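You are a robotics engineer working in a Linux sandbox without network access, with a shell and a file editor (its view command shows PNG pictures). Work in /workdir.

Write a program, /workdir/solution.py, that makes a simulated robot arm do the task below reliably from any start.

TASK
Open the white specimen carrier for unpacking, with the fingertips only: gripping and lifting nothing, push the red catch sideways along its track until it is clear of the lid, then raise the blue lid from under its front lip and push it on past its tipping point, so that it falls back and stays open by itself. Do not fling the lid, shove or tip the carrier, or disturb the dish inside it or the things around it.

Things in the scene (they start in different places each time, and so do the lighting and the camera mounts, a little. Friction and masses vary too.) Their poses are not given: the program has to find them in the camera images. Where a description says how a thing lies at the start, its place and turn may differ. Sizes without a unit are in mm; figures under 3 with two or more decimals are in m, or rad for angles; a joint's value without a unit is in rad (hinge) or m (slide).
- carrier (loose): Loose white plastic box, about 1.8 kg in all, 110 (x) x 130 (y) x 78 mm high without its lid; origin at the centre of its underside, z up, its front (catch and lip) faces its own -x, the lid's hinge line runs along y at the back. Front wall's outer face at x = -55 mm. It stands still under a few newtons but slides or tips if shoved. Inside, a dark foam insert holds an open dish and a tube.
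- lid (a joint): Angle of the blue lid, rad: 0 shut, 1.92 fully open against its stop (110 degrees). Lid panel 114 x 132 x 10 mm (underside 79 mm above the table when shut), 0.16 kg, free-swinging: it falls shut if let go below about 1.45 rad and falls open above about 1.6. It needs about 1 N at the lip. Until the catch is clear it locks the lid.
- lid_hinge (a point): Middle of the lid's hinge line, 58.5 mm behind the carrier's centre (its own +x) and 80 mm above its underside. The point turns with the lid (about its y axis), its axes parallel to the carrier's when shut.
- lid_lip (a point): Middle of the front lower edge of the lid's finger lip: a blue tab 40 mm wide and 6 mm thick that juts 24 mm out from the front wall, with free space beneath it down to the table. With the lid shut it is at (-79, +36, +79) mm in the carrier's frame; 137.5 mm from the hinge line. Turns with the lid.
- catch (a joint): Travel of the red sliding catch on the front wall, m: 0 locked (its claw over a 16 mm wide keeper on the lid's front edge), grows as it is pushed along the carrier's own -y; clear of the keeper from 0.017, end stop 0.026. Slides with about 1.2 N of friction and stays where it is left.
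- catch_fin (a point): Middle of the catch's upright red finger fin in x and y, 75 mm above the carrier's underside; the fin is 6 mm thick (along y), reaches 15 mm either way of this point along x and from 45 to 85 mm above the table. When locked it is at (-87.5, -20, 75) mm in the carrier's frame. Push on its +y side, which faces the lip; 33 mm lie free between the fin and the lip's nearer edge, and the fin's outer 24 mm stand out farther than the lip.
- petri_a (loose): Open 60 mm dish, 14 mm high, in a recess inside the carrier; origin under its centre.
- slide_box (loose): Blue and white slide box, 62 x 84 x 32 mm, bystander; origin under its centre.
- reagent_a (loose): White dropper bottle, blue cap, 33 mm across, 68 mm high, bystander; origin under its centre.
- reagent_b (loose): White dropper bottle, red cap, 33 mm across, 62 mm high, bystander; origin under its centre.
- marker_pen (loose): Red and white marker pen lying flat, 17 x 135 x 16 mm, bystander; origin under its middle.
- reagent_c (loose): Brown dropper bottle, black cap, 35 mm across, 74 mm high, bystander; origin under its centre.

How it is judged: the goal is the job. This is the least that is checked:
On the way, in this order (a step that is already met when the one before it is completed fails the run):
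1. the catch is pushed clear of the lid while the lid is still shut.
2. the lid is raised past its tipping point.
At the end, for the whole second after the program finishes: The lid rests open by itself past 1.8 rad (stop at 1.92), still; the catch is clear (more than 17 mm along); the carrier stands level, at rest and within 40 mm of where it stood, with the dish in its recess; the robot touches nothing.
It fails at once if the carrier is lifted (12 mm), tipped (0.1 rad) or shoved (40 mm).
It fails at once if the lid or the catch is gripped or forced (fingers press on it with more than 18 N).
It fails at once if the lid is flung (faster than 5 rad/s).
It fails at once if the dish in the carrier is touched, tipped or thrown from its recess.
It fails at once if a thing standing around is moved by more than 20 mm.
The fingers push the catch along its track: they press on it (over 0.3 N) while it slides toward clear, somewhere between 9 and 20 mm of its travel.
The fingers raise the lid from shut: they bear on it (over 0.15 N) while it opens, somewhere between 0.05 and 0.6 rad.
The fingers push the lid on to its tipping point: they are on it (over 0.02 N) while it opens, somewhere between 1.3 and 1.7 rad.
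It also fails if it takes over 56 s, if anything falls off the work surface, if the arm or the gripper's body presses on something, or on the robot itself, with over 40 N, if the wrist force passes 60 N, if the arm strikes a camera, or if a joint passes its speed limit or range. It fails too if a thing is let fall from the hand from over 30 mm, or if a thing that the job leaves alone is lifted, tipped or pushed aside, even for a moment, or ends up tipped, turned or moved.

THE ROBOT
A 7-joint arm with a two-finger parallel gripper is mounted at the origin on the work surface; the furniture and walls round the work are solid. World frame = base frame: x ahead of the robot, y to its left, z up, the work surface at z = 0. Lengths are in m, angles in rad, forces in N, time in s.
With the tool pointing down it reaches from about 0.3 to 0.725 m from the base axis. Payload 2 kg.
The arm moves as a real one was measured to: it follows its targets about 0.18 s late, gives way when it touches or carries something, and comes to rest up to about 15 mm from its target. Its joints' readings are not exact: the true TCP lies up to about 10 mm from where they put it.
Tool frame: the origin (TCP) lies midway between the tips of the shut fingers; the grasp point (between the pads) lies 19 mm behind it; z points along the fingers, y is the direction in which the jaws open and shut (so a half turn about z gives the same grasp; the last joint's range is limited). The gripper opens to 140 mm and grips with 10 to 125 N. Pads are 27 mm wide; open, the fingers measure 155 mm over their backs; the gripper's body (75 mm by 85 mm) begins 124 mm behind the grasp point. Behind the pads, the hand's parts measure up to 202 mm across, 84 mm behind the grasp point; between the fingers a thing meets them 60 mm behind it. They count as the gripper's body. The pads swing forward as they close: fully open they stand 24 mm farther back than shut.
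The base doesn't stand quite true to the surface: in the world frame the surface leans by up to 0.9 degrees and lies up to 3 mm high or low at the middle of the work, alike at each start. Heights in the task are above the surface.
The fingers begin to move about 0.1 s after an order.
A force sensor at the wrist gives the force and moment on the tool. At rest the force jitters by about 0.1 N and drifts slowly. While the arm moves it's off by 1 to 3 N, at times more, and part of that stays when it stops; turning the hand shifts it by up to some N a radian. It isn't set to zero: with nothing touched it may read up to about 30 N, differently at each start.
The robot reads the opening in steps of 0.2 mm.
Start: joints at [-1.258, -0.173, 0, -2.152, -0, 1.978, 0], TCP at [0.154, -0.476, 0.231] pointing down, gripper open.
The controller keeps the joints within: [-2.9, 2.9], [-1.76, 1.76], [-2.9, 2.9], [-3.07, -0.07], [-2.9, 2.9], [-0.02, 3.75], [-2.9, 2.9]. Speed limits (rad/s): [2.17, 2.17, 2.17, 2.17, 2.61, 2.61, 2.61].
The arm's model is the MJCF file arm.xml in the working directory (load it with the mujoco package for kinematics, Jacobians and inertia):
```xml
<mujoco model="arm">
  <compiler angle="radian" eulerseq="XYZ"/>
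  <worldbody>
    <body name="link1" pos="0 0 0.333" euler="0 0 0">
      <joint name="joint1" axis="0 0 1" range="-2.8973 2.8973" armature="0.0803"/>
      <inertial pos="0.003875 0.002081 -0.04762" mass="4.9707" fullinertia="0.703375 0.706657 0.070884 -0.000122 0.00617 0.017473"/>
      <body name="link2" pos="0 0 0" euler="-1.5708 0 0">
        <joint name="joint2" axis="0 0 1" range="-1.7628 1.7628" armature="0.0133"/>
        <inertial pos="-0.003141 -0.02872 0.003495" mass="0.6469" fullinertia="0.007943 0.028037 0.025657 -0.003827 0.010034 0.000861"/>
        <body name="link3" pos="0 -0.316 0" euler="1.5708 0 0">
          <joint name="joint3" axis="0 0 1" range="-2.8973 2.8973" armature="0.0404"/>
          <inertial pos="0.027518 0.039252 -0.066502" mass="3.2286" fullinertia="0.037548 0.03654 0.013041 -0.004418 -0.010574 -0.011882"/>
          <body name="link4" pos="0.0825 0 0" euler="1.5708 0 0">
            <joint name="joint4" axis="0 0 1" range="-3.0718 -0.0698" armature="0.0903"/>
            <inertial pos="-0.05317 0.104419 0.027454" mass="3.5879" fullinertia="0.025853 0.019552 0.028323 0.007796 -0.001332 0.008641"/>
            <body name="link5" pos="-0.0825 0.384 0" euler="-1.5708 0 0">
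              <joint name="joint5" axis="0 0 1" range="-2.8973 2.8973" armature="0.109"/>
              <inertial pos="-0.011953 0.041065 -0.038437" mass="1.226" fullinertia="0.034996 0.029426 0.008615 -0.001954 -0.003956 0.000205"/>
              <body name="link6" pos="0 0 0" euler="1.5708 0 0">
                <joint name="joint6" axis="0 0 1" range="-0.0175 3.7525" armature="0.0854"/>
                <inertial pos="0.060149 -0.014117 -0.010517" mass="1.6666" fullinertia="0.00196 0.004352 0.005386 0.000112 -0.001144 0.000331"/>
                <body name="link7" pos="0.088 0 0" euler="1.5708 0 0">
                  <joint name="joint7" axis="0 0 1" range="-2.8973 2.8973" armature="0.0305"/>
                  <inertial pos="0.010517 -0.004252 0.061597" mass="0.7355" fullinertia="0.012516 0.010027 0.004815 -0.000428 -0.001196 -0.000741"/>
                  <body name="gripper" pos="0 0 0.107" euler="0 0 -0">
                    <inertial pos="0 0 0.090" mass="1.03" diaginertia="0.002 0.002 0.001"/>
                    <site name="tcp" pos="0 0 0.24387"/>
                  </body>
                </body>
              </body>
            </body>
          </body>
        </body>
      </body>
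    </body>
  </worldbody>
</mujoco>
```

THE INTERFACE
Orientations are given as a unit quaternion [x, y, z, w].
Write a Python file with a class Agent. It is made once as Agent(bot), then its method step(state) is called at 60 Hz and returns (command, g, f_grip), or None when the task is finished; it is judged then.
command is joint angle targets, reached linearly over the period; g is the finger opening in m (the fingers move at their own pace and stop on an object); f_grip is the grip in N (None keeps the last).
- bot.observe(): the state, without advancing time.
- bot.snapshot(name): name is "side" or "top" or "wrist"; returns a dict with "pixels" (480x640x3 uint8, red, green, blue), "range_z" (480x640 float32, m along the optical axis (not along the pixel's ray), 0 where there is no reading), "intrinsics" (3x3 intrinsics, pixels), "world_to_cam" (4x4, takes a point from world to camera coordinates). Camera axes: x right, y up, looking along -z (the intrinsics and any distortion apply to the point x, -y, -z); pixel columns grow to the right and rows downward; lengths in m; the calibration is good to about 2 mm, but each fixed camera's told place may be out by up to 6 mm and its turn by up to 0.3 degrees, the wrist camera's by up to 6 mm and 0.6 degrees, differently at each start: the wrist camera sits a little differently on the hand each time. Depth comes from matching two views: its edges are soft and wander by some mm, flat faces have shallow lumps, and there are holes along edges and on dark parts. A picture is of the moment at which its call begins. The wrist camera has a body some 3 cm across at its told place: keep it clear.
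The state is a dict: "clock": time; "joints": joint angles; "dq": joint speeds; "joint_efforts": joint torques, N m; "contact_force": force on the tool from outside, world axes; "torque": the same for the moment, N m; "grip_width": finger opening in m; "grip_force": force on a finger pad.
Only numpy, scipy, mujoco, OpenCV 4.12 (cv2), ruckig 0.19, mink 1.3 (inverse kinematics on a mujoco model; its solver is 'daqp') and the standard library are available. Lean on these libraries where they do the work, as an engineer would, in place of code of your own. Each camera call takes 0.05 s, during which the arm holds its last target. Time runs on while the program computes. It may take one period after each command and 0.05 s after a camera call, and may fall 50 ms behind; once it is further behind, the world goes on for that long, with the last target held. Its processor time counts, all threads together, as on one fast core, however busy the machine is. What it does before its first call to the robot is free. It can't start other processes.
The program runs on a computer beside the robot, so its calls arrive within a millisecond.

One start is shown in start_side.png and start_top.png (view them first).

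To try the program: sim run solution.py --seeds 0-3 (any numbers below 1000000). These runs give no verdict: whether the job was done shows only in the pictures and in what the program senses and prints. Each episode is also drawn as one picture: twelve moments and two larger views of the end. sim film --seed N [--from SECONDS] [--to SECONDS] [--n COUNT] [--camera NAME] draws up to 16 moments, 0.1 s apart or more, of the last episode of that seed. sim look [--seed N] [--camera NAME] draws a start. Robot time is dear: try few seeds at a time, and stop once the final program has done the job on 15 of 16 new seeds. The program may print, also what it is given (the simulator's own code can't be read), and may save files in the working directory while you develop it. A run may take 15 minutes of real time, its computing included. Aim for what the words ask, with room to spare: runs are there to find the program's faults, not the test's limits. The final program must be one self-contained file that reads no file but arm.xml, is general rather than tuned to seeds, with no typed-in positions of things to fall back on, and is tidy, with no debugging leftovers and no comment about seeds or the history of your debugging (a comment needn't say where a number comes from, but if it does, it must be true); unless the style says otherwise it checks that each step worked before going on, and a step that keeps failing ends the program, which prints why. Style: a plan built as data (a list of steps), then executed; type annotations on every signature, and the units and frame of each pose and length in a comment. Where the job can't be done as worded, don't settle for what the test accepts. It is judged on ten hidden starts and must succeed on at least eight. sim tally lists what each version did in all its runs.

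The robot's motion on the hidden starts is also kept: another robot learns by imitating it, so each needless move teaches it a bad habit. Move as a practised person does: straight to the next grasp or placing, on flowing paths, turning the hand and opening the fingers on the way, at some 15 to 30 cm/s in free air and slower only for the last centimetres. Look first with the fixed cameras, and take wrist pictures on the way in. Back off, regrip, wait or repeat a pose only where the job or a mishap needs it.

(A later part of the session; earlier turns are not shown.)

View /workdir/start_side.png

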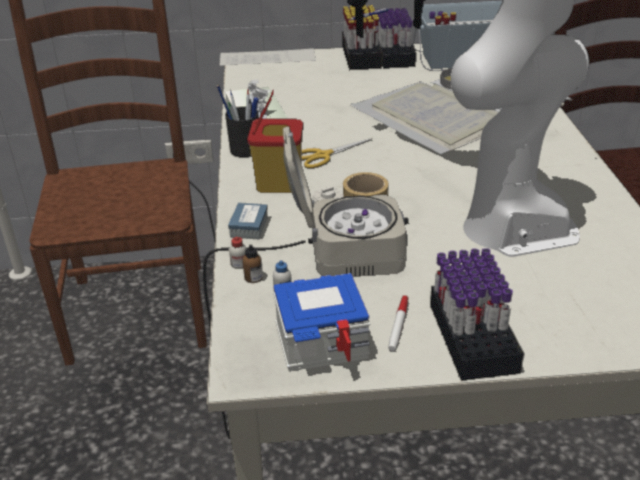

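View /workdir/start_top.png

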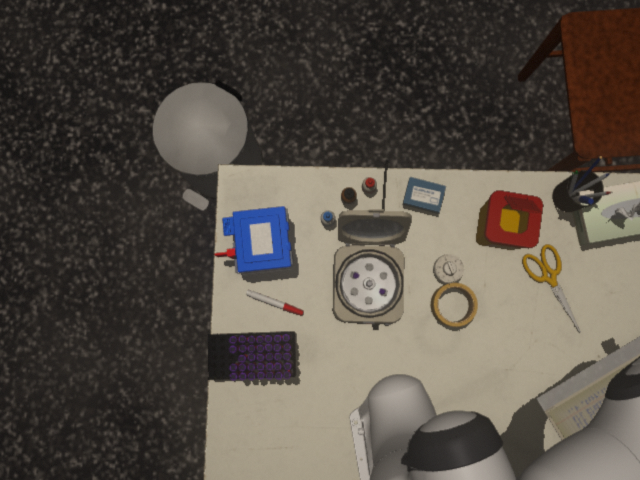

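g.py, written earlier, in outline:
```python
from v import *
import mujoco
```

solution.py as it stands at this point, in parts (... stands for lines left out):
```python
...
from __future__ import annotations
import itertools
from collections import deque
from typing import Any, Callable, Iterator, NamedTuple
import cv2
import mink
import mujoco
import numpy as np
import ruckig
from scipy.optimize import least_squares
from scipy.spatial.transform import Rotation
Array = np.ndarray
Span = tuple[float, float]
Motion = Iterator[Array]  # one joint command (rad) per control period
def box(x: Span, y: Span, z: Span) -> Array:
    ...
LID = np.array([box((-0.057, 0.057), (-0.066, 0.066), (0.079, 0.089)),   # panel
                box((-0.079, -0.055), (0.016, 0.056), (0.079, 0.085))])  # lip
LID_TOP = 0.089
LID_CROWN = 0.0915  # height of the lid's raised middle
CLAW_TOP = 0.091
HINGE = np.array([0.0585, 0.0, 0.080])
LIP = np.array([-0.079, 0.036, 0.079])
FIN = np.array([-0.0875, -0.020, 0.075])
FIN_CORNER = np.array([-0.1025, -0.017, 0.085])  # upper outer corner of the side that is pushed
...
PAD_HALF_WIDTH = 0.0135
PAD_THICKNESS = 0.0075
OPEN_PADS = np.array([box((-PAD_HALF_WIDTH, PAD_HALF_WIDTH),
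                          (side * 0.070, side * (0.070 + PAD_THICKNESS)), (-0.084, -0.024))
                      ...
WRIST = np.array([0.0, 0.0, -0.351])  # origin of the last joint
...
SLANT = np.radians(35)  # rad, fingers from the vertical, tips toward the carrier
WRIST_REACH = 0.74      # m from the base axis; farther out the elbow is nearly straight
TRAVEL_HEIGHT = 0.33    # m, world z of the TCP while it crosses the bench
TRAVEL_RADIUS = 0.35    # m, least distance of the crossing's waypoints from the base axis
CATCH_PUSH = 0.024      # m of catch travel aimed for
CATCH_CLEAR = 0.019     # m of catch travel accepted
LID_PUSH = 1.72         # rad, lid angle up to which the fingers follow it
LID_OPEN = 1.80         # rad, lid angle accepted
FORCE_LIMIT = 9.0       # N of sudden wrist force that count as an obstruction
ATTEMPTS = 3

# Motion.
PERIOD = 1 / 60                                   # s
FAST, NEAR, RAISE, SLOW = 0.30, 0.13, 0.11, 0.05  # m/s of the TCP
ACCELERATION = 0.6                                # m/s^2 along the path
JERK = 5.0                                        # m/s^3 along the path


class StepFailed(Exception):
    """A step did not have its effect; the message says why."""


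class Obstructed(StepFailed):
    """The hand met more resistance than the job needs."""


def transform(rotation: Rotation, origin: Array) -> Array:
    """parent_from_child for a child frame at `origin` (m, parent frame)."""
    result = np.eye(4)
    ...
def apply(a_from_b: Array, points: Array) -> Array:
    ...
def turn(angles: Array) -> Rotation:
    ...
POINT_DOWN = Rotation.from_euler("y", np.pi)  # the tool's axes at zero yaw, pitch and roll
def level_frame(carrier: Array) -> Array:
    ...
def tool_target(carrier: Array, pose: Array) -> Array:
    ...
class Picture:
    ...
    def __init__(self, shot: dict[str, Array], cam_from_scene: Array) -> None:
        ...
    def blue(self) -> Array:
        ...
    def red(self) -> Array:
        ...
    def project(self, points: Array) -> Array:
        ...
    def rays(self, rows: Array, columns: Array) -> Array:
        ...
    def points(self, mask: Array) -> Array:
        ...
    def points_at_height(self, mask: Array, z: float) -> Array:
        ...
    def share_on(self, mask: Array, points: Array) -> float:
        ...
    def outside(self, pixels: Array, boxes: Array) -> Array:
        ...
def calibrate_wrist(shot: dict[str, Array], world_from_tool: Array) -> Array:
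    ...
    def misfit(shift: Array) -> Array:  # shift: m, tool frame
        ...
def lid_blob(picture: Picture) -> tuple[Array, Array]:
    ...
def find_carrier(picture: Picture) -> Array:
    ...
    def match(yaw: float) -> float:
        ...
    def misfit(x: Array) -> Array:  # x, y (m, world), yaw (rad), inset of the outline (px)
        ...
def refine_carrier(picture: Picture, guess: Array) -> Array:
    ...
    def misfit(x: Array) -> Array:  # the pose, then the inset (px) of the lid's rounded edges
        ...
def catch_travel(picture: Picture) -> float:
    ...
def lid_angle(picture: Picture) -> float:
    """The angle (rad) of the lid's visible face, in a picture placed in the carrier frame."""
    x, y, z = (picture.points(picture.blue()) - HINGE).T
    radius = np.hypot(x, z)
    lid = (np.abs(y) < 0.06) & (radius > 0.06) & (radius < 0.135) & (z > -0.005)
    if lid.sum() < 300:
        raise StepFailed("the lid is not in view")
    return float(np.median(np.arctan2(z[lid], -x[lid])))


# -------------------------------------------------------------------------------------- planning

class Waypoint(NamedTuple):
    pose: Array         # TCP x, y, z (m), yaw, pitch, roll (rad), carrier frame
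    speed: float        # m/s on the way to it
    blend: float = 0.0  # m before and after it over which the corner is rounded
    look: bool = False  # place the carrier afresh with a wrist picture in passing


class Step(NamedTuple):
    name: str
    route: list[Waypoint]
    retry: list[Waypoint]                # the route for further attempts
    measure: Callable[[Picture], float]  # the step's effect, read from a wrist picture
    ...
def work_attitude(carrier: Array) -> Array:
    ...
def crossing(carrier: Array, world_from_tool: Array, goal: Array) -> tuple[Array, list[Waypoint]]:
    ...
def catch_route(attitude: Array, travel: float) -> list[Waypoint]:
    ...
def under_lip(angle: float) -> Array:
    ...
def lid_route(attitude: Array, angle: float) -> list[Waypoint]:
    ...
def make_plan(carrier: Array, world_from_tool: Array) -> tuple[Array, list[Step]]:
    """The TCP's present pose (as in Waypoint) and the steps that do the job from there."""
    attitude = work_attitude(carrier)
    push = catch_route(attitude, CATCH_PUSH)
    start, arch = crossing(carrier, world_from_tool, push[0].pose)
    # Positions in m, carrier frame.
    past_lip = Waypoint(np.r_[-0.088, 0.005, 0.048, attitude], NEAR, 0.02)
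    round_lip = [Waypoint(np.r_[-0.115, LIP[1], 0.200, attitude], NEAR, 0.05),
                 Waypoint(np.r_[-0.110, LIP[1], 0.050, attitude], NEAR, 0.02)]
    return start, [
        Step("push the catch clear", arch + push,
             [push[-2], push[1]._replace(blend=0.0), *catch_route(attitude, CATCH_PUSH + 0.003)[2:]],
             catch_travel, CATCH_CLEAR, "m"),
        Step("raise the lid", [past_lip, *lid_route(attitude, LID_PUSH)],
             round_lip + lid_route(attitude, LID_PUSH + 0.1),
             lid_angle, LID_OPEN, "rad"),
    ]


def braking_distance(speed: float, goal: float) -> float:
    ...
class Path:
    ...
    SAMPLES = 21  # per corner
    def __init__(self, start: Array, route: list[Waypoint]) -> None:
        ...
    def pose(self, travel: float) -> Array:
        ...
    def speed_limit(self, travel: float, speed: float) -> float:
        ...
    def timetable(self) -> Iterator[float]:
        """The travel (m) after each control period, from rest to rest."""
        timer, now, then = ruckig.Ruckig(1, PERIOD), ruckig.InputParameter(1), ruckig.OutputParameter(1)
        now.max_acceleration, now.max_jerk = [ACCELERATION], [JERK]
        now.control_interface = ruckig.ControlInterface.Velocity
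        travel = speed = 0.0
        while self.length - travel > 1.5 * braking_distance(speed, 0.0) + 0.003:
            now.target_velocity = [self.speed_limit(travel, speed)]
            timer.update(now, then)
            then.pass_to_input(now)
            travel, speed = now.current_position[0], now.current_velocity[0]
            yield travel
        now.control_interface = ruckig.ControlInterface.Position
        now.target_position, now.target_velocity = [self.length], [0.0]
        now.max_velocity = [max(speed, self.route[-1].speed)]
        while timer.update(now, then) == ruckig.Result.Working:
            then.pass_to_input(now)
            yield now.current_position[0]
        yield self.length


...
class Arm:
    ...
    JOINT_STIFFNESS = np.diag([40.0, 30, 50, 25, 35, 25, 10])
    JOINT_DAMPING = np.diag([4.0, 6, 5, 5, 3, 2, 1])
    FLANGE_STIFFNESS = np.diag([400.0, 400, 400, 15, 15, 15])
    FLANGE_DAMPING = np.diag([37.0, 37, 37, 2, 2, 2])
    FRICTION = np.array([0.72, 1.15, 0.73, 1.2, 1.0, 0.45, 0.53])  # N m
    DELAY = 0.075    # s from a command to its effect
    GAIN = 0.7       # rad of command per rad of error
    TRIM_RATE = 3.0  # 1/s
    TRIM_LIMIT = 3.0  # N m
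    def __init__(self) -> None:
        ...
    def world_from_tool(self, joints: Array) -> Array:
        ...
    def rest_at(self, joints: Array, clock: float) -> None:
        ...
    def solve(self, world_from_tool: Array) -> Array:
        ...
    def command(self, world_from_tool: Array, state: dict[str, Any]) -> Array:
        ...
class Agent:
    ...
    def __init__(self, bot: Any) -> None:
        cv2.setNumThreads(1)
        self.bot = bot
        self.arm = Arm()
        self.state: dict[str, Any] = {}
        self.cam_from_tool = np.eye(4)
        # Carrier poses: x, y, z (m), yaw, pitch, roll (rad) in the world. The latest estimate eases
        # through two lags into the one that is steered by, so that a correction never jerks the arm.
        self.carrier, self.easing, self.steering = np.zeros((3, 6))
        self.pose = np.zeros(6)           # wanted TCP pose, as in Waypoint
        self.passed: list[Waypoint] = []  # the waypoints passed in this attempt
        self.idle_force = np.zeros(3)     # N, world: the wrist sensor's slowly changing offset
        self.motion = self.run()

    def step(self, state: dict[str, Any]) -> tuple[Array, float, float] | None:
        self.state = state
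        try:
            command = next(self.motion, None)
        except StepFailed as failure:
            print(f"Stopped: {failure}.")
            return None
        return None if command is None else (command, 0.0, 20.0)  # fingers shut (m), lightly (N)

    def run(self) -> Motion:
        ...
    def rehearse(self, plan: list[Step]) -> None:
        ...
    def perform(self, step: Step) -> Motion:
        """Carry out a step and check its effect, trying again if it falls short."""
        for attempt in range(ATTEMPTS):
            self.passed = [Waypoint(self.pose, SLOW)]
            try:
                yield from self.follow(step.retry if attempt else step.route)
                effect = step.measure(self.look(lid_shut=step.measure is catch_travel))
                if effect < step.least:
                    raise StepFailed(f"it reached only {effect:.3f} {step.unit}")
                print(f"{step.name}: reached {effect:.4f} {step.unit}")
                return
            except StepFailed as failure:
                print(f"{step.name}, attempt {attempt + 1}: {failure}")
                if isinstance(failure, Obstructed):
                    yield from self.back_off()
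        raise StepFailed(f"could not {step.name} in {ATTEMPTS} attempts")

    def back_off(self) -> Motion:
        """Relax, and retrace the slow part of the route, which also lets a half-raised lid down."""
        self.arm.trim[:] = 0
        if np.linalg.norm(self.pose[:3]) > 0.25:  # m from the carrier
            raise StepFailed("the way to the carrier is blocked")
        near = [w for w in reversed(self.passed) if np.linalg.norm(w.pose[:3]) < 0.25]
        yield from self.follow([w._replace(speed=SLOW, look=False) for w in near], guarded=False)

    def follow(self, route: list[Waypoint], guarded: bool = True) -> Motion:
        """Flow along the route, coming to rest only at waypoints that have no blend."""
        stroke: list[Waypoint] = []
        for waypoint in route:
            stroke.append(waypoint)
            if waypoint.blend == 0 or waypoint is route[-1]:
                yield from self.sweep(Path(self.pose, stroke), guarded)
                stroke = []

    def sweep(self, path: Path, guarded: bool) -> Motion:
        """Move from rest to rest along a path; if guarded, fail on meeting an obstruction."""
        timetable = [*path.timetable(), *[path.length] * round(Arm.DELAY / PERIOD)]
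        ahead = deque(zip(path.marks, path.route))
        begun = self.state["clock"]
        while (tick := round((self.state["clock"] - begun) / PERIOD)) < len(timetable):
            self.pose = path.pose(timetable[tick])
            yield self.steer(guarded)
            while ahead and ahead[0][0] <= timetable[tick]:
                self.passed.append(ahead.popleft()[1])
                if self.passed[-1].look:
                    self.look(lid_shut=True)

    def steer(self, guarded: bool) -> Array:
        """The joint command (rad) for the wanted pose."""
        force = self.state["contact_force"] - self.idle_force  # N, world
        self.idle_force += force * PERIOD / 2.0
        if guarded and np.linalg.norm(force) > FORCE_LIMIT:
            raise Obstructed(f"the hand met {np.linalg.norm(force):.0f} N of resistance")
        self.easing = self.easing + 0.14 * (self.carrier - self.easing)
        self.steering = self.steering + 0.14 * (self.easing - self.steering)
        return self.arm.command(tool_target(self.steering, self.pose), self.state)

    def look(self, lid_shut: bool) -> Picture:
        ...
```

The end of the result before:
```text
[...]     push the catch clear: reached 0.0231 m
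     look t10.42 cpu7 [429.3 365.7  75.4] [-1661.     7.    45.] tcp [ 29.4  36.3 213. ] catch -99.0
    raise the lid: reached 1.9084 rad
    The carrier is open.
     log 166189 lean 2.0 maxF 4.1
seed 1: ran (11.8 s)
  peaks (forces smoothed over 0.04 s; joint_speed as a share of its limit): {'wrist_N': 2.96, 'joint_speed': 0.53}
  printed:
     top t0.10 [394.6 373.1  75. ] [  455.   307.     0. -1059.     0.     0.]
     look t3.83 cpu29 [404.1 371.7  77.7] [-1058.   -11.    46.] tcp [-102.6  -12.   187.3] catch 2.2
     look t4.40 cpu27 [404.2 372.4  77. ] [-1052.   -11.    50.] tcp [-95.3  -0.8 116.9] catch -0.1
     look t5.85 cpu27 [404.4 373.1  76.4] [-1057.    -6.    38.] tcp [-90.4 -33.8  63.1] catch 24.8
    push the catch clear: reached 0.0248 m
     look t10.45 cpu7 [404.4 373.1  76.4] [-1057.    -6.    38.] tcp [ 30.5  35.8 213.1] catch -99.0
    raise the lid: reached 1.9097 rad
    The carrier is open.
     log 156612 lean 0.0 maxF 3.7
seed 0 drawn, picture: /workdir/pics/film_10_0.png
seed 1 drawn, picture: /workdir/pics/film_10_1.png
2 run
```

```bash
cd /workdir; sim film --seed 1 --from 4.8 --to 10.2 --n 16 --camera wrist; cat > lg.py <<'E'
import sys
from g import *
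import solution as S
np.set_printoptions(precision=1,suppress=True,linewidth=190)
log,pics=pickle.load(open(f'd/run{sys.argv[1]}.pk','rb'))
for i in range(190,len(log),4):
    st,c,pose,car,f=log[i];F=S.level_frame(car);p=fk(st['joints'])[:3,3];l=S.apply(np.linalg.inv(F),p)
    print(round(st['clock'],2),l*1e3,(l-(log[i-4][2]+log[i-5][2])[:3]/2)*1e3,(st['contact_force']-log[260][0]['contact_force'])@F[:3,:3],round(np.linalg.norm(f),1),round(np.linalg.norm(p-fk(log[i-1][0]['joints'])[:3,3])*1e3/(st['clock']-log[i-1][0]['clock'])))
E
python lg.py 156612
```

View /workdir/pics/film_10_1.png

```text
picture: /workdir/pics/part_0_1.png
3.27 [-38.2 -64.7 289.5] [-0.6 -1.   0.7] [-0.8  0.4 -0.9] 1.3 298
3.33 [-49.9 -53.1 278.2] [-0.7 -1.   0.9] [-1.2 -0.9 -1. ] 1.8 300
3.4 [-60.1 -42.9 264.5] [-0.8 -1.   0.9] [-0.4  0.2  0.3] 1.1 298
3.47 [-68.7 -34.2 248.6] [-0.7 -1.1  0.7] [-0.6 -0.5 -0.4] 0.9 301
3.53 [-76.4 -25.9 232.5] [-0.3 -1.1  0.1] [-1.7 -2.9 -1.7] 3.6 291
3.6 [-83.6 -18.  218. ] [-0.2 -0.6 -0.4] [-0.5 -0.5 -3.4] 2.9 254
3.67 [-89.9 -11.3 206.1] [-0.3 -0.2 -0.5] [-1.3 -0.7 -2.6] 2.5 207
3.73 [-94.6  -6.6 196.3] [-0.8  0.   0. ] [-1.3  0.2 -1.9] 1.8 161
3.85 [-98.5  -2.8 182.3] [-2.1  0.8 -5. ] [-0.7  0.  -1.5] 1.2 113
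3.92 [-100.1   -3.1  175. ] [-1.5 -2.4  2.4] [-1.3 -1.1 -0.8] 1.6 102
3.98 [-100.4   -2.1  167. ] [-1.6 -2.3  3.1] [-1.  -0.6 -0.5] 1.1 127
4.05 [-99.7  -1.  157.9] [-1.3 -1.5  2.6] [-0.9  0.1 -0. ] 1.2 142
4.12 [-98.6  -0.7 147.9] [-0.9 -1.2  1.3] [ 0.5 -0.2 -0. ] 0.9 151
4.18 [-97.6  -0.6 137.7] [-0.6 -1.1 -0.3] [ 0.1 -1.  -0.8] 0.7 151
4.25 [-96.7  -0.6 128. ] [-0.5 -1.1 -1.5] [ 0.7 -1.  -1.6] 1.3 141
4.32 [-96.   -0.3 119.6] [-0.4 -0.8 -2.2] [ 0.5 -0.2 -2.2] 1.5 113
4.43 [-95.    0.5 110.7] [ 0.1  0.  -5.2] [ 0.1 -0.6 -1. ] 0.4 57
4.5 [-94.5   0.7 107.6] [-0.1  0.2  1. ] [-0.3 -0.1  0.3] 1.1 50
4.57 [-94.2   0.9 103.7] [-0.2  0.4  2.4] [ 0.1 -0.   0.1] 0.9 68
4.63 [-93.8   0.7  98.5] [-0.2  0.2  2.6] [ 0.4  0.5 -0.2] 1.0 86
4.7 [-93.2   0.4  92.3] [-0.  -0.1  1.7] [ 0.8 -0.5 -1. ] 0.9 98
4.77 [-92.5   0.   85.6] [ 0.2 -0.5  0.4] [ 0.2 -0.5 -0.7] 0.3 102
4.83 [-91.9  -0.1  79.1] [ 0.4 -0.6 -0.9] [-0.1 -0.6 -0.8] 0.3 97
4.9 [-91.5   0.   73. ] [ 0.5 -0.4 -1.6] [-0.2 -0.5 -1. ] 0.4 87
4.97 [-91.2  -0.3  67.9] [ 0.4  0.1 -1.9] [ 0.5 -0.5 -1.5] 0.9 70
5.03 [-91.   -1.9  64.7] [ 0.4  0.3 -1.8] [-0.2 -0.6 -1.2] 0.6 46
5.1 [-90.7  -4.   63.2] [ 0.4  0.6 -1. ] [-0.3  0.  -1.3] 0.7 38
5.17 [-90.5  -6.7  62.8] [0.5 0.9 0. ] [ 0.1 -0.4 -0.9] 0.1 45
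5.23 [-90.7  -9.8  62.9] [0.3 1.  0.8] [ 0.2  1.  -1.7] 1.6 45
5.3 [-90.8 -12.9  62.9] [0.2 1.3 0.9] [ 0.8  0.5 -1. ] 1.1 46
5.37 [-90.9 -15.9  62.8] [0.1 1.6 0.8] [ 0.4  0.6 -0.3] 1.1 47
5.43 [-90.9 -19.2  62.7] [0.1 1.7 0.7] [ 0.4  1.  -0.9] 1.2 50
5.5 [-91.  -22.6  62.7] [0.  1.5 0.7] [ 0.5  0.6 -0.2] 1.1 52
5.57 [-91.  -26.2  62.6] [-0.   1.3  0.6] [0.4 1.8 0.2] 2.2 53
5.63 [-91.1 -29.7  62.6] [-0.1  1.1  0.6] [-0.1  1.  -0.3] 1.2 51
5.7 [-91.1 -32.4  62.5] [-0.1  0.6  0.5] [-0.  -0.3 -0.8] 0.2 32
5.77 [-91.1 -33.2  62.5] [-0.1  0.3  0.5] [-0.5  0.5 -0.3] 0.9 2
5.88 [-91.  -33.3  62.6] [-0.   0.2  0.6] [-0.4  0.4 -0.3] 0.7 1
5.95 [-90.9 -33.3  62.7] [0.1 0.1 0.7] [-0.2 -0.4 -0.6] 0.5 3
6.02 [-90.8 -33.   62.3] [ 0.2 -0.5  0.7] [-0.4 -1.2 -0.4] 1.2 18
6.08 [-90.5 -30.9  60.9] [ 0.2 -1.5  0.3] [ 0.4 -1.4 -0.1] 1.4 56
6.15 [-89.9 -25.9  58.5] [ 0.3 -2.  -0. ] [-0.3 -1.3 -0.7] 1.2 101
6.22 [-89.4 -18.4  55.3] [ 0.3 -2.  -0.5] [-0.9 -0.8  0.2] 1.4 133
6.28 [-88.6  -9.9  52. ] [ 0.3 -1.6 -0.9] [-0.  -0.4 -1. ] 0.4 139
6.35 [-87.5  -1.4  49. ] [ 0.4 -1.2 -1.1] [-0.4 -1.  -1.5] 1.1 137
6.42 [-85.8   7.2  46.5] [ 0.5 -0.7 -0.9] [-0.5 -0.2 -0.5] 0.5 135
6.48 [-83.8  15.6  44.4] [ 0.6 -0.4 -0.5] [-0.  -0.6 -1.5] 0.8 132
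6.55 [-81.7  23.3  42.5] [ 0.4 -0.  -0.2] [-0.8  0.2 -0.5] 0.9 116
6.62 [-79.9  29.2  41.1] [ 0.4  0.1 -0.4] [-0.2  0.  -2.2] 1.5 78
6.68 [-78.5  33.1  41.8] [ 0.4 -0.1 -0.8] [ 0.3 -0.9 -2.2] 1.6 61
6.75 [-77.7  35.6  45.4] [ 0.5  0.1 -0.7] [ 0.4  0.4 -1.3] 1.0 74
6.82 [-77.6  36.3  50.6] [0.4 0.3 0.1] [-0.3  0.  -1.8] 1.0 77
6.88 [-78.   36.2  55.5] [-0.   0.2  0.8] [-0.6 -0.3 -1.8] 1.1 73
6.95 [-78.4  36.1  59.7] [-0.5  0.1  0.6] [-0.9 -1.  -1.2] 1.1 59
7.02 [-78.3  36.   63.5] [-0.6  0.   0. ] [-0.4 -0.5 -1.6] 0.8 55
7.08 [-78.   36.1  67.3] [-0.6  0.1 -1.1] [-1.  -0.5 -2. ] 1.5 62
7.15 [-77.6  36.   72.7] [-0.8  0.  -2.3] [-1.7 -0.1 -2.3] 2.1 93
7.22 [-76.5  35.9  79.9] [-0.8 -0.1 -2.3] [-0.7  0.  -2.4] 1.5 117
7.28 [-75.   35.7  87.9] [-0.7 -0.3 -1.5] [ 0.5 -0.8 -2.1] 1.4 125
7.35 [-73.1  35.7  96. ] [-0.5 -0.3 -0.5] [-0.6 -1.8 -1.3] 1.5 125
7.42 [-70.7  35.7 103.9] [-0.3 -0.3  0.4] [-0.3 -1.  -1.6] 0.8 122
7.48 [-68.   35.9 111.4] [ 0.  -0.1  1. ] [-0.3 -1.1 -1. ] 0.7 119
7.55 [-65.   36.2 118.3] [0.2 0.2 1.2] [-0.2 -1.6 -1.3] 1.2 110
7.62 [-61.8  36.2 124.6] [0.1 0.2 0.8] [-0.6 -1.5 -2. ] 1.4 102
7.68 [-58.5  36.2 130.4] [-0.   0.2  0.2] [ 0.3 -1.5 -1.1] 1.1 101
7.75 [-54.8  36.1 136. ] [-0.3  0.1 -0.4] [ 0.1 -1.6 -0.8] 1.2 102
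7.82 [-50.8  36.  141.7] [-0.4 -0.  -0.8] [-1.  -1.2 -0.5] 1.3 106
7.88 [-46.5  35.9 147.4] [-0.5 -0.1 -0.8] [-0.6 -0.4 -1.9] 0.9 109
7.95 [-41.8  35.9 153.1] [-0.7 -0.1 -0.7] [-0.3  0.2 -1. ] 0.8 111
8.02 [-36.8  35.9 158.8] [-0.7 -0.1 -0.4] [-1.2 -0.6 -0.7] 1.1 115
8.08 [-31.4  35.9 164.2] [-0.6 -0.1  0. ] [-0.7 -1.  -1. ] 0.6 115
8.15 [-25.7  36.  169.1] [-0.6  0.   0.2] [ 0.3 -0.7 -1.1] 0.6 110
8.22 [-19.8  35.9 173.5] [-0.5 -0.1  0.2] [-1.1 -0.  -2. ] 1.3 111
8.28 [-13.6  35.8 177.5] [-0.5 -0.2  0.3] [-1.2 -0.8 -0.8] 1.0 112
8.35 [ -7.2  35.8 181.1] [-0.6 -0.2  0.3] [-1.1 -1.  -0.9] 0.9 109
8.42 [ -0.7  35.8 184.2] [-0.7 -0.2  0.4] [-0.7 -0.5  0.2] 1.3 110
8.48 [  6.1  35.7 187.1] [-0.7 -0.3  0.6] [-0.8 -0.2 -1.1] 0.5 110
8.55 [ 12.5  35.7 189.3] [-0.2 -0.3  0.8] [-0.4 -0.7 -0.4] 0.7 95
8.62 [ 17.6  35.7 190.6] [ 0.2 -0.3  0.9] [-0.4 -0.2 -1. ] 0.3 70
8.68 [ 21.7  35.8 191.3] [ 0.1 -0.2  0.6] [-0.4 -0.5 -1.1] 0.1 61
8.75 [ 25.7  35.8 191.8] [-0.1 -0.2  0.2] [-0.2 -0.3 -0.7] 0.5 61
8.82 [ 29.9  35.8 192.2] [-0.2 -0.2 -0. ] [ 0.  -0.7 -0.7] 0.5 64
8.88 [ 34.2  35.8 192.6] [-0.2 -0.2 -0.2] [-0.1 -0.9 -0.9] 0.5 67
8.95 [ 38.7  35.8 193. ] [-0.1 -0.2 -0.2] [-0.5 -0.8 -1.1] 0.3 67
9.02 [ 43.2  35.8 193.4] [ 0.1 -0.2 -0.1] [-0.  -0.9 -1.3] 0.5 66
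9.08 [ 47.6  35.8 193.5] [ 0.2 -0.2  0. ] [ 0.2 -0.7 -0.9] 0.5 67
9.15 [ 52.   35.8 193.5] [ 0.3 -0.2  0.1] [-0.2 -0.5 -0.3] 0.8 66
9.22 [ 56.3  35.8 193.3] [ 0.3 -0.2  0.1] [-0.1 -0.3 -0.3] 0.8 64
9.28 [ 60.5  35.8 192.9] [ 0.2 -0.2  0.1] [ 0.1 -0.2 -0.7] 0.6 61
9.35 [ 63.8  35.8 192.5] [ 0.4 -0.2 -0.1] [ 0.9 -0.9 -0.8] 1.3 39
9.42 [ 64.9  35.8 192.2] [ 0.5 -0.2 -0.3] [ 0.4  0.  -1.1] 0.9 6
9.48 [ 64.8  35.8 192.2] [ 0.2 -0.2 -0.3] [-0.5 -0.5 -0.8] 0.3 4
9.55 [ 64.7  35.8 192.2] [ 0.2 -0.2 -0.3] [-0.1 -0.5 -0.5] 0.5 0
9.62 [ 64.5  35.8 192.3] [ 0.3 -0.2 -0.5] [ 0.3 -0.8 -0.8] 0.6 6
9.68 [ 63.3  36.1 193.1] [ 0.9  0.1 -0.7] [ 1.2 -0.3 -1.4] 1.5 35
9.75 [ 59.7  36.2 195.4] [ 1.2  0.2 -0.7] [ 1.  -0.6 -1. ] 1.2 83
9.82 [ 53.3  36.2 199.1] [ 1.   0.2 -0.4] [ 1.4  0.1 -0.4] 1.7 126
9.88 [ 45.2  36.2 203.9] [0.2 0.2 0.1] [ 0.4 -0.5 -0.6] 0.6 147
9.95 [ 37.   36.2 208.5] [-0.7  0.2  0.7] [-0.7 -0.6 -0.8] 0.6 133
10.02 [ 30.6  36.  212.2] [-1.3  0.   1. ] [-1.5 -0.3 -0.4] 1.5 95
10.08 [ 27.7  35.9 213.8] [-1.8 -0.1  1.3] [-3.4  0.6  0.5] 3.7 14
10.15 [ 28.9  35.8 213.4] [-0.6 -0.2  0.9] [ 0.4 -0.9 -0.6] 0.7 27
10.22 [ 30.3  35.8 213.1] [ 0.7 -0.2  0.6] [ 0.7 -0.3 -0.8] 0.9 15
10.28 [ 30.6  35.8 213.1] [ 1.  -0.2  0.6] [ 0.3 -0.2 -0.7] 0.6 0
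10.35 [ 30.5  35.8 213.1] [ 1.  -0.2  0.6] [ 0.1 -0.5 -0.6] 0.4 1
```

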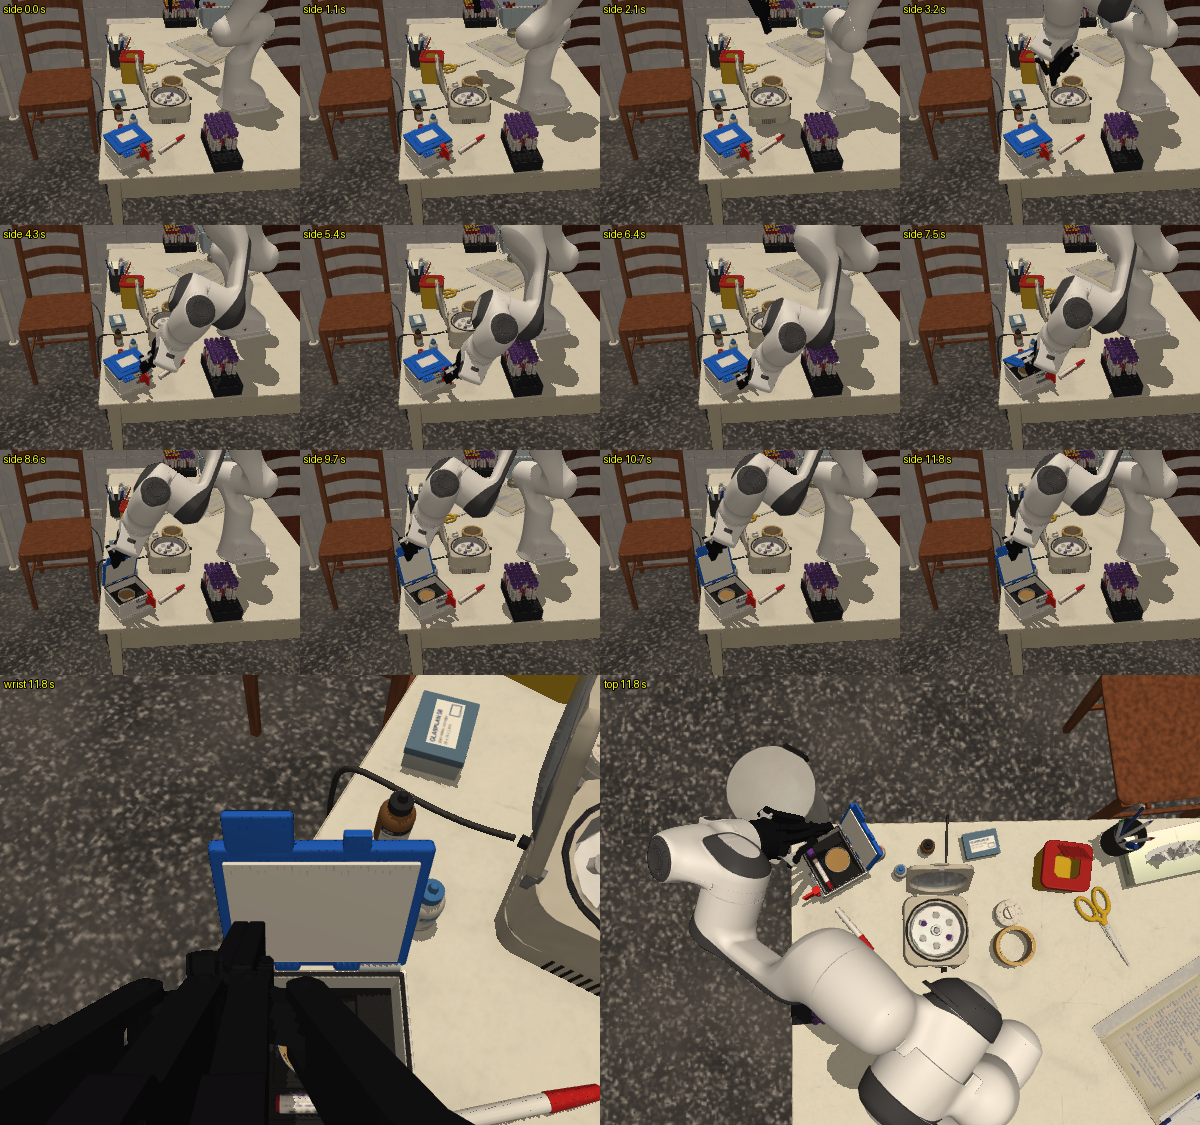

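View /workdir/pics/part_0_1.png

```bash
cd /workdir; cp pics/part_0_1.png d/w.png; sim film --seed 1 --from 8.7 --to 9.8 --n 12 --camera wrist
```

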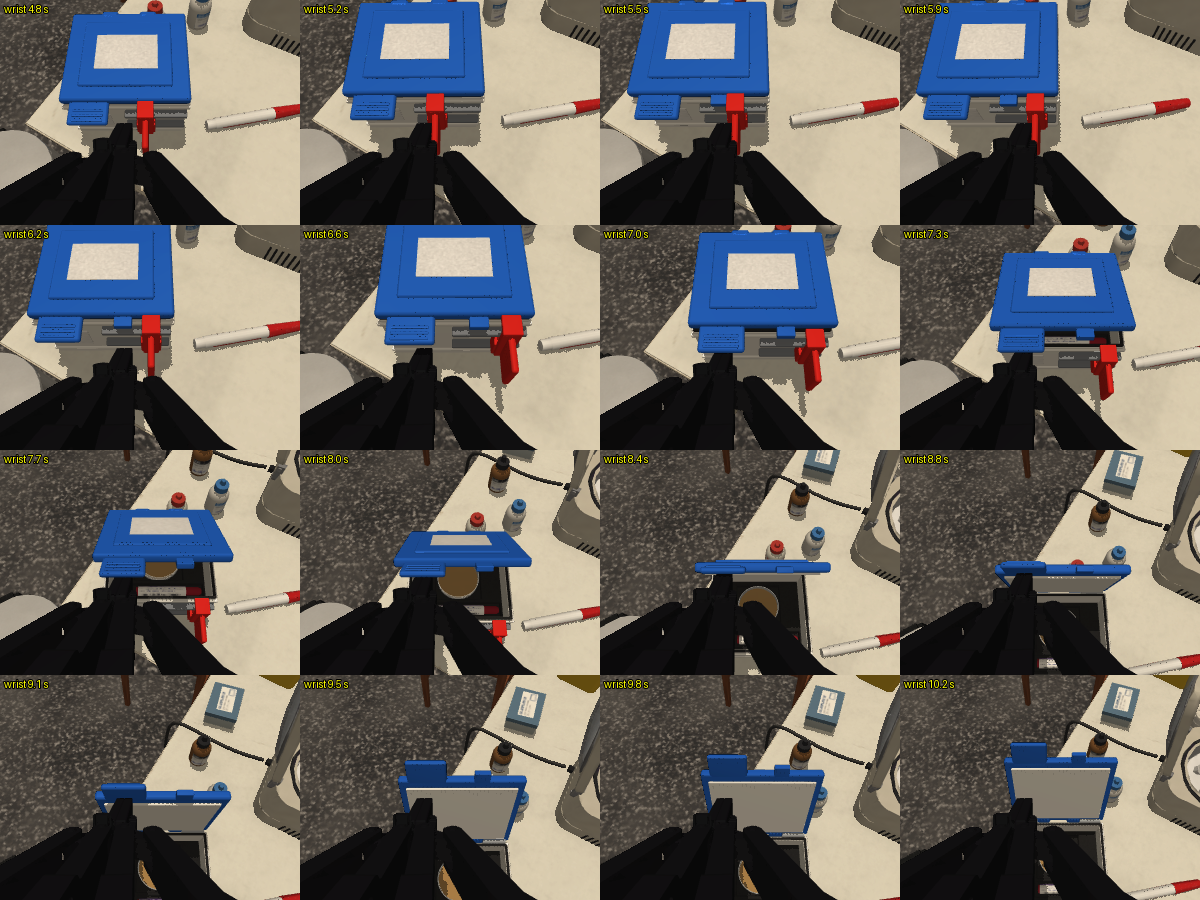

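```text
picture: /workdir/pics/part_1_1.png
```

View /workdir/pics/part_1_1.png

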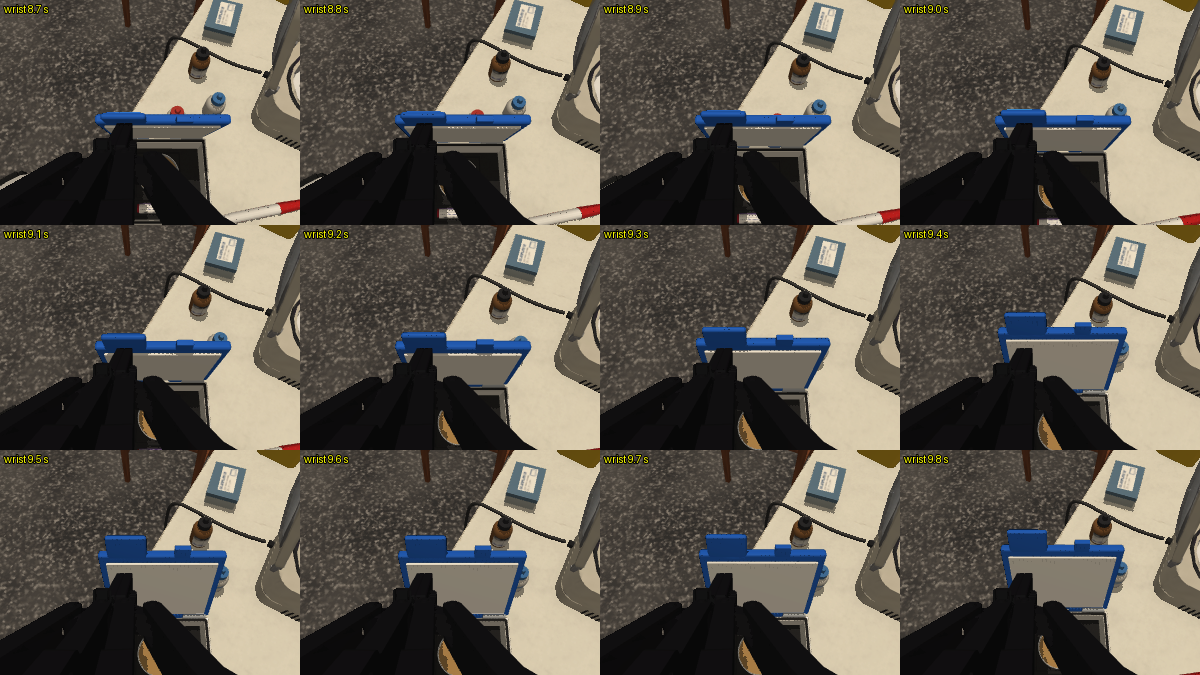

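```bash
cd /workdir; python - <<'E'
s=open('solution.py').read()
def r(a,b):
    global s
    assert s.count(a)==1,a
    s=s.replace(a,b)
r('''        travel = speed = 0.0
        while self.length - travel > 1.5 * braking_distance(speed, 0.0) + 0.003:
''','''        travel = speed = 0.0
        gain = ACCELERATION ** 2 / JERK  # m/s, allowance for speeding up before the brakes bite
        while self.length - travel > 1.5 * braking_distance(speed + gain, 0.0):
''')
r('''    measure: Callable[[Picture], float]  #''','''    lid_shut: bool                       # whether the lid is still shut afterwards
    measure: Callable[[Picture], float]  #''')
r('''[push[-2], push[1]._replace''','''[push[1]._replace''')
r('''             catch_travel, CATCH_CLEAR, "m"),''','''             lid_shut=True, measure=catch_travel, least=CATCH_CLEAR, unit="m"),''')
r('''             lid_angle, LID_OPEN, "rad"),''','''             lid_shut=False, measure=lid_angle, least=LID_OPEN, unit="rad"),''')
r('''0.200, attitude], NEAR, 0.05),''','''0.180, attitude], NEAR, 0.04, look=True),''')
r('''                yield from self.follow(step.retry if attempt else step.route)
                effect = step.measure(self.look(lid_shut=step.measure is catch_travel))
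''','''                yield from self.try_route(step.retry if attempt else step.route)
                effect = step.measure(self.look(step.lid_shut))
''')
r('''            self.passed = [Waypoint(self.pose, SLOW)]
''','')
a=s.index('                if isinstance(failure, Obstructed)');b=s.index('    def follow(')
s=s[:a]+'''        raise StepFailed(f"could not {step.name} in {ATTEMPTS} attempts")

    def try_route(self, route: list[Waypoint]) -> Motion:
        """Follow a route. If obstructed, retrace its slow part, which lets a half-raised lid down."""
        self.passed = [Waypoint(self.pose, SLOW)]
        try:
            yield from self.follow(route, guarded=True)
        except Obstructed as obstruction:
            if np.linalg.norm(self.pose[:3]) > WORK_RADIUS:
                raise
            print(f"Backing off: {obstruction}.")
            self.arm.trim[:] = 0
            way_back = [waypoint._replace(speed=SLOW, look=False) for waypoint in reversed(self.passed)
                        if np.linalg.norm(waypoint.pose[:3]) <= WORK_RADIUS]
            yield from self.follow(way_back, guarded=False)

'''+s[b:]
r('class Obstructed(StepFailed)','class Obstructed(Exception)')
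r('''        except StepFailed as failure:
            print(f"Stopped''','''        except (StepFailed, Obstructed) as failure:
            print(f"Stopped''')
r('guarded: bool = True','guarded: bool')
r('''                stroke = []

''','''                stroke = []
        for _ in range(round(Arm.DELAY / PERIOD)):
            yield self.steer(guarded)

''')
r("[*path.timetable(), *[path.length] * round(Arm.DELAY / PERIOD)]","list(path.timetable())")
r('''ATTEMPTS = 3
''','''WORK_RADIUS = 0.25      # m from the carrier's origin; an obstruction farther out ends the job
ATTEMPTS = 3
''')
r('''        force = self.state["contact_force"] - self.idle_force  # N, world
        self.idle_force += force * PERIOD / 2.0
        if guarded and np.linalg.norm(force) > FORCE_LIMIT:
            raise Obstructed(f"the hand met {np.linalg.norm(force):.0f} N of resistance")
''','''        self.force += 0.4 * (self.state["contact_force"] - self.idle_force - self.force)
        self.idle_force += self.force * PERIOD / 2.0
        if guarded and np.linalg.norm(self.force) > FORCE_LIMIT:
            raise Obstructed(f"the hand met {np.linalg.norm(self.force):.0f} N of resistance")
''')
r('''        self.motion = self.run()''','''        self.force = np.zeros(3)          # N, world: the smoothed force beyond that offset
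        self.motion = self.run()''')
r('FORCE_LIMIT = 9.0','FORCE_LIMIT = 8.0')
open('solution.py','w').write(s)
E
cat solution.py tail.txt > dbg.py; cp dbg.py fault.py; cat >> fault.py <<'E'
WRIST_REACH=0.675
_mp=make_plan
def make_plan(c,t):
    s,p=_mp(c,t)
    r=p[0].route;r[-1]=r[-1]._replace(pose=r[-1].pose+[0,.012,0,0,0,0])
    r=p[1].route
    for i in range(1,len(r)):r[i]=r[i]._replace(pose=r[i].pose+[-.025,0,0,0,0,0])
    return s,p
E
sim run fault.py --seeds 5; sim run dbg.py --seeds 2-4
```

```text
seed 5: ran (19.55 s)
  peaks (forces smoothed over 0.04 s; joint_speed as a share of its limit): {'wrist_N': 2.74, 'joint_speed': 0.49}
  printed:
     top t0.10 [450.4 326.9  75. ] [  461.   238.     0. -1677.     0.     0.]
     look t3.73 cpu29 [455.8 331.2  80.1] [-1685.    17.    49.] tcp [-90.1   0.9 185.3] catch 1.7
     look t4.30 cpu32 [456.5 332.4  79.6] [-1678.    19.    45.] tcp [-93.9   6.4 116.9] catch 1.6
     look t5.37 cpu37 [457.6 336.6  76. ] [-1684.     8.   121.] tcp [-87.  -12.9  67.4] catch 8.2
    push the catch clear, attempt 1: it reached only 0.008 m
     look t6.20 cpu29 [456.4 333.   79. ] [-1678.    16.    44.] tcp [-98.2   8.3 112.8] catch 10.8
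     look t7.90 cpu33 [458.1 337.   74.3] [-1693.    -3.   111.] tcp [-86.6 -28.9  67.3] catch 24.1
    push the catch clear: reached 0.0241 m
     look t12.22 cpu12 [458.1 337.   74.3] [-1693.    -3.   111.] tcp [  4.8  36.  212.4] catch -99.0
    raise the lid, attempt 1: it reached only 0.213 rad
     look t13.35 cpu30 [456.8 333.   79.6] [-1680.    10.    38.] tcp [-103.7   36.7  173.3] catch 25.8
     look t18.20 cpu17 [456.8 333.   79.6] [-1680.    10.    38.] tcp [ 41.5  36.  210.2] catch -99.0
    raise the lid: reached 1.9111 rad
    The carrier is open.
     log 159082 lean 16.0 maxF 4.2
seed 5 drawn, picture: /workdir/pics/film_11_5.png
1 run
seed 2: ran (11.38 s)
  peaks (forces smoothed over 0.04 s; joint_speed as a share of its limit): {'wrist_N': 2.2, 'joint_speed': 0.49}
  printed:
     top t0.10 [411.4 394.4  75. ] [  447.   312.     0. -1388.     0.     0.]
     look t3.90 cpu24 [413.8 397.7  78.2] [-1400.    -2.    45.] tcp [-92.2  -6.4 187.9] catch 3.9
     look t4.47 cpu31 [414.1 398.5  77.7] [-1.395e+03 -1.000e+00  4.100e+01] tcp [-94.9  -0.7 117.7] catch 3.5
     look t5.68 cpu29 [414.2 398.6  76.7] [-1.396e+03  1.000e+00  4.400e+01] tcp [-91.2 -31.7  64.2] catch 22.7
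    push the catch clear: reached 0.0227 m
     look t10.03 cpu7 [414.2 398.6  76.7] [-1.396e+03  1.000e+00  4.400e+01] tcp [ 30.   36.  212.7] catch -99.0
    raise the lid: reached 1.9028 rad
    The carrier is open.
     log 166338 lean 0.0 maxF 2.9
seed 3: ran (11.07 s)
  peaks (forces smoothed over 0.04 s; joint_speed as a share of its limit): {'wrist_N': 1.75, 'joint_speed': 0.58}
  printed:
     top t0.10 [382.9 295.4  75. ] [ 460.  249.    0. -768.    0.    0.]
     look t3.58 cpu34 [388.1 307.9  76.4] [-770.  -23.   40.] tcp [-93.5 -18.1 189.3] catch 6.4
     look t4.15 cpu29 [388.3 308.4  76.2] [-768.  -16.   39.] tcp [-95.6  -1.5 117.2] catch 0.9
     look t5.37 cpu28 [386.6 309.   77.1] [-759.   14.   47.] tcp [-89.6 -32.3  61.3] catch 23.2
    push the catch clear: reached 0.0232 m
     look t9.72 cpu9 [386.6 309.   77.1] [-759.   14.   47.] tcp [ 30.   36.3 213.6] catch -99.0
    raise the lid: reached 1.9278 rad
    The carrier is open.
     log 159105 lean 0.0 maxF 3.0
seed 4: ran (11.18 s)
  peaks (forces smoothed over 0.04 s; joint_speed as a share of its limit): {'wrist_N': 1.94, 'joint_speed': 0.56}
  printed:
     top t0.10 [356.  341.1  75. ] [  416.   274.     0. -1067.     0.     0.]
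     look t3.70 cpu24 [368.1 346.   76.5] [-1059.    -6.    36.] tcp [-98.1 -17.3 189.6] catch 7.4
     look t4.27 cpu26 [367.6 346.6  75.5] [-1053.   -11.    37.] tcp [-94.7  -0.7 118.3] catch 3.7
     look t5.48 cpu27 [366.4 347.6  75.9] [-1049.     7.    41.] tcp [-89.8 -31.   62.2] catch 21.8
    push the catch clear: reached 0.0218 m
     look t9.83 cpu9 [366.4 347.6  75.9] [-1049.     7.    41.] tcp [ 30.   35.7 212.7] catch -99.0
    raise the lid: reached 1.9221 rad
    The carrier is open.
     log 157941 lean 0.0 maxF 4.1
seed 2 drawn, picture: /workdir/pics/film_14_2.png
seed 3 drawn, picture: /workdir/pics/film_14_3.png
seed 4 drawn, picture: /workdir/pics/film_14_4.png
3 run
```

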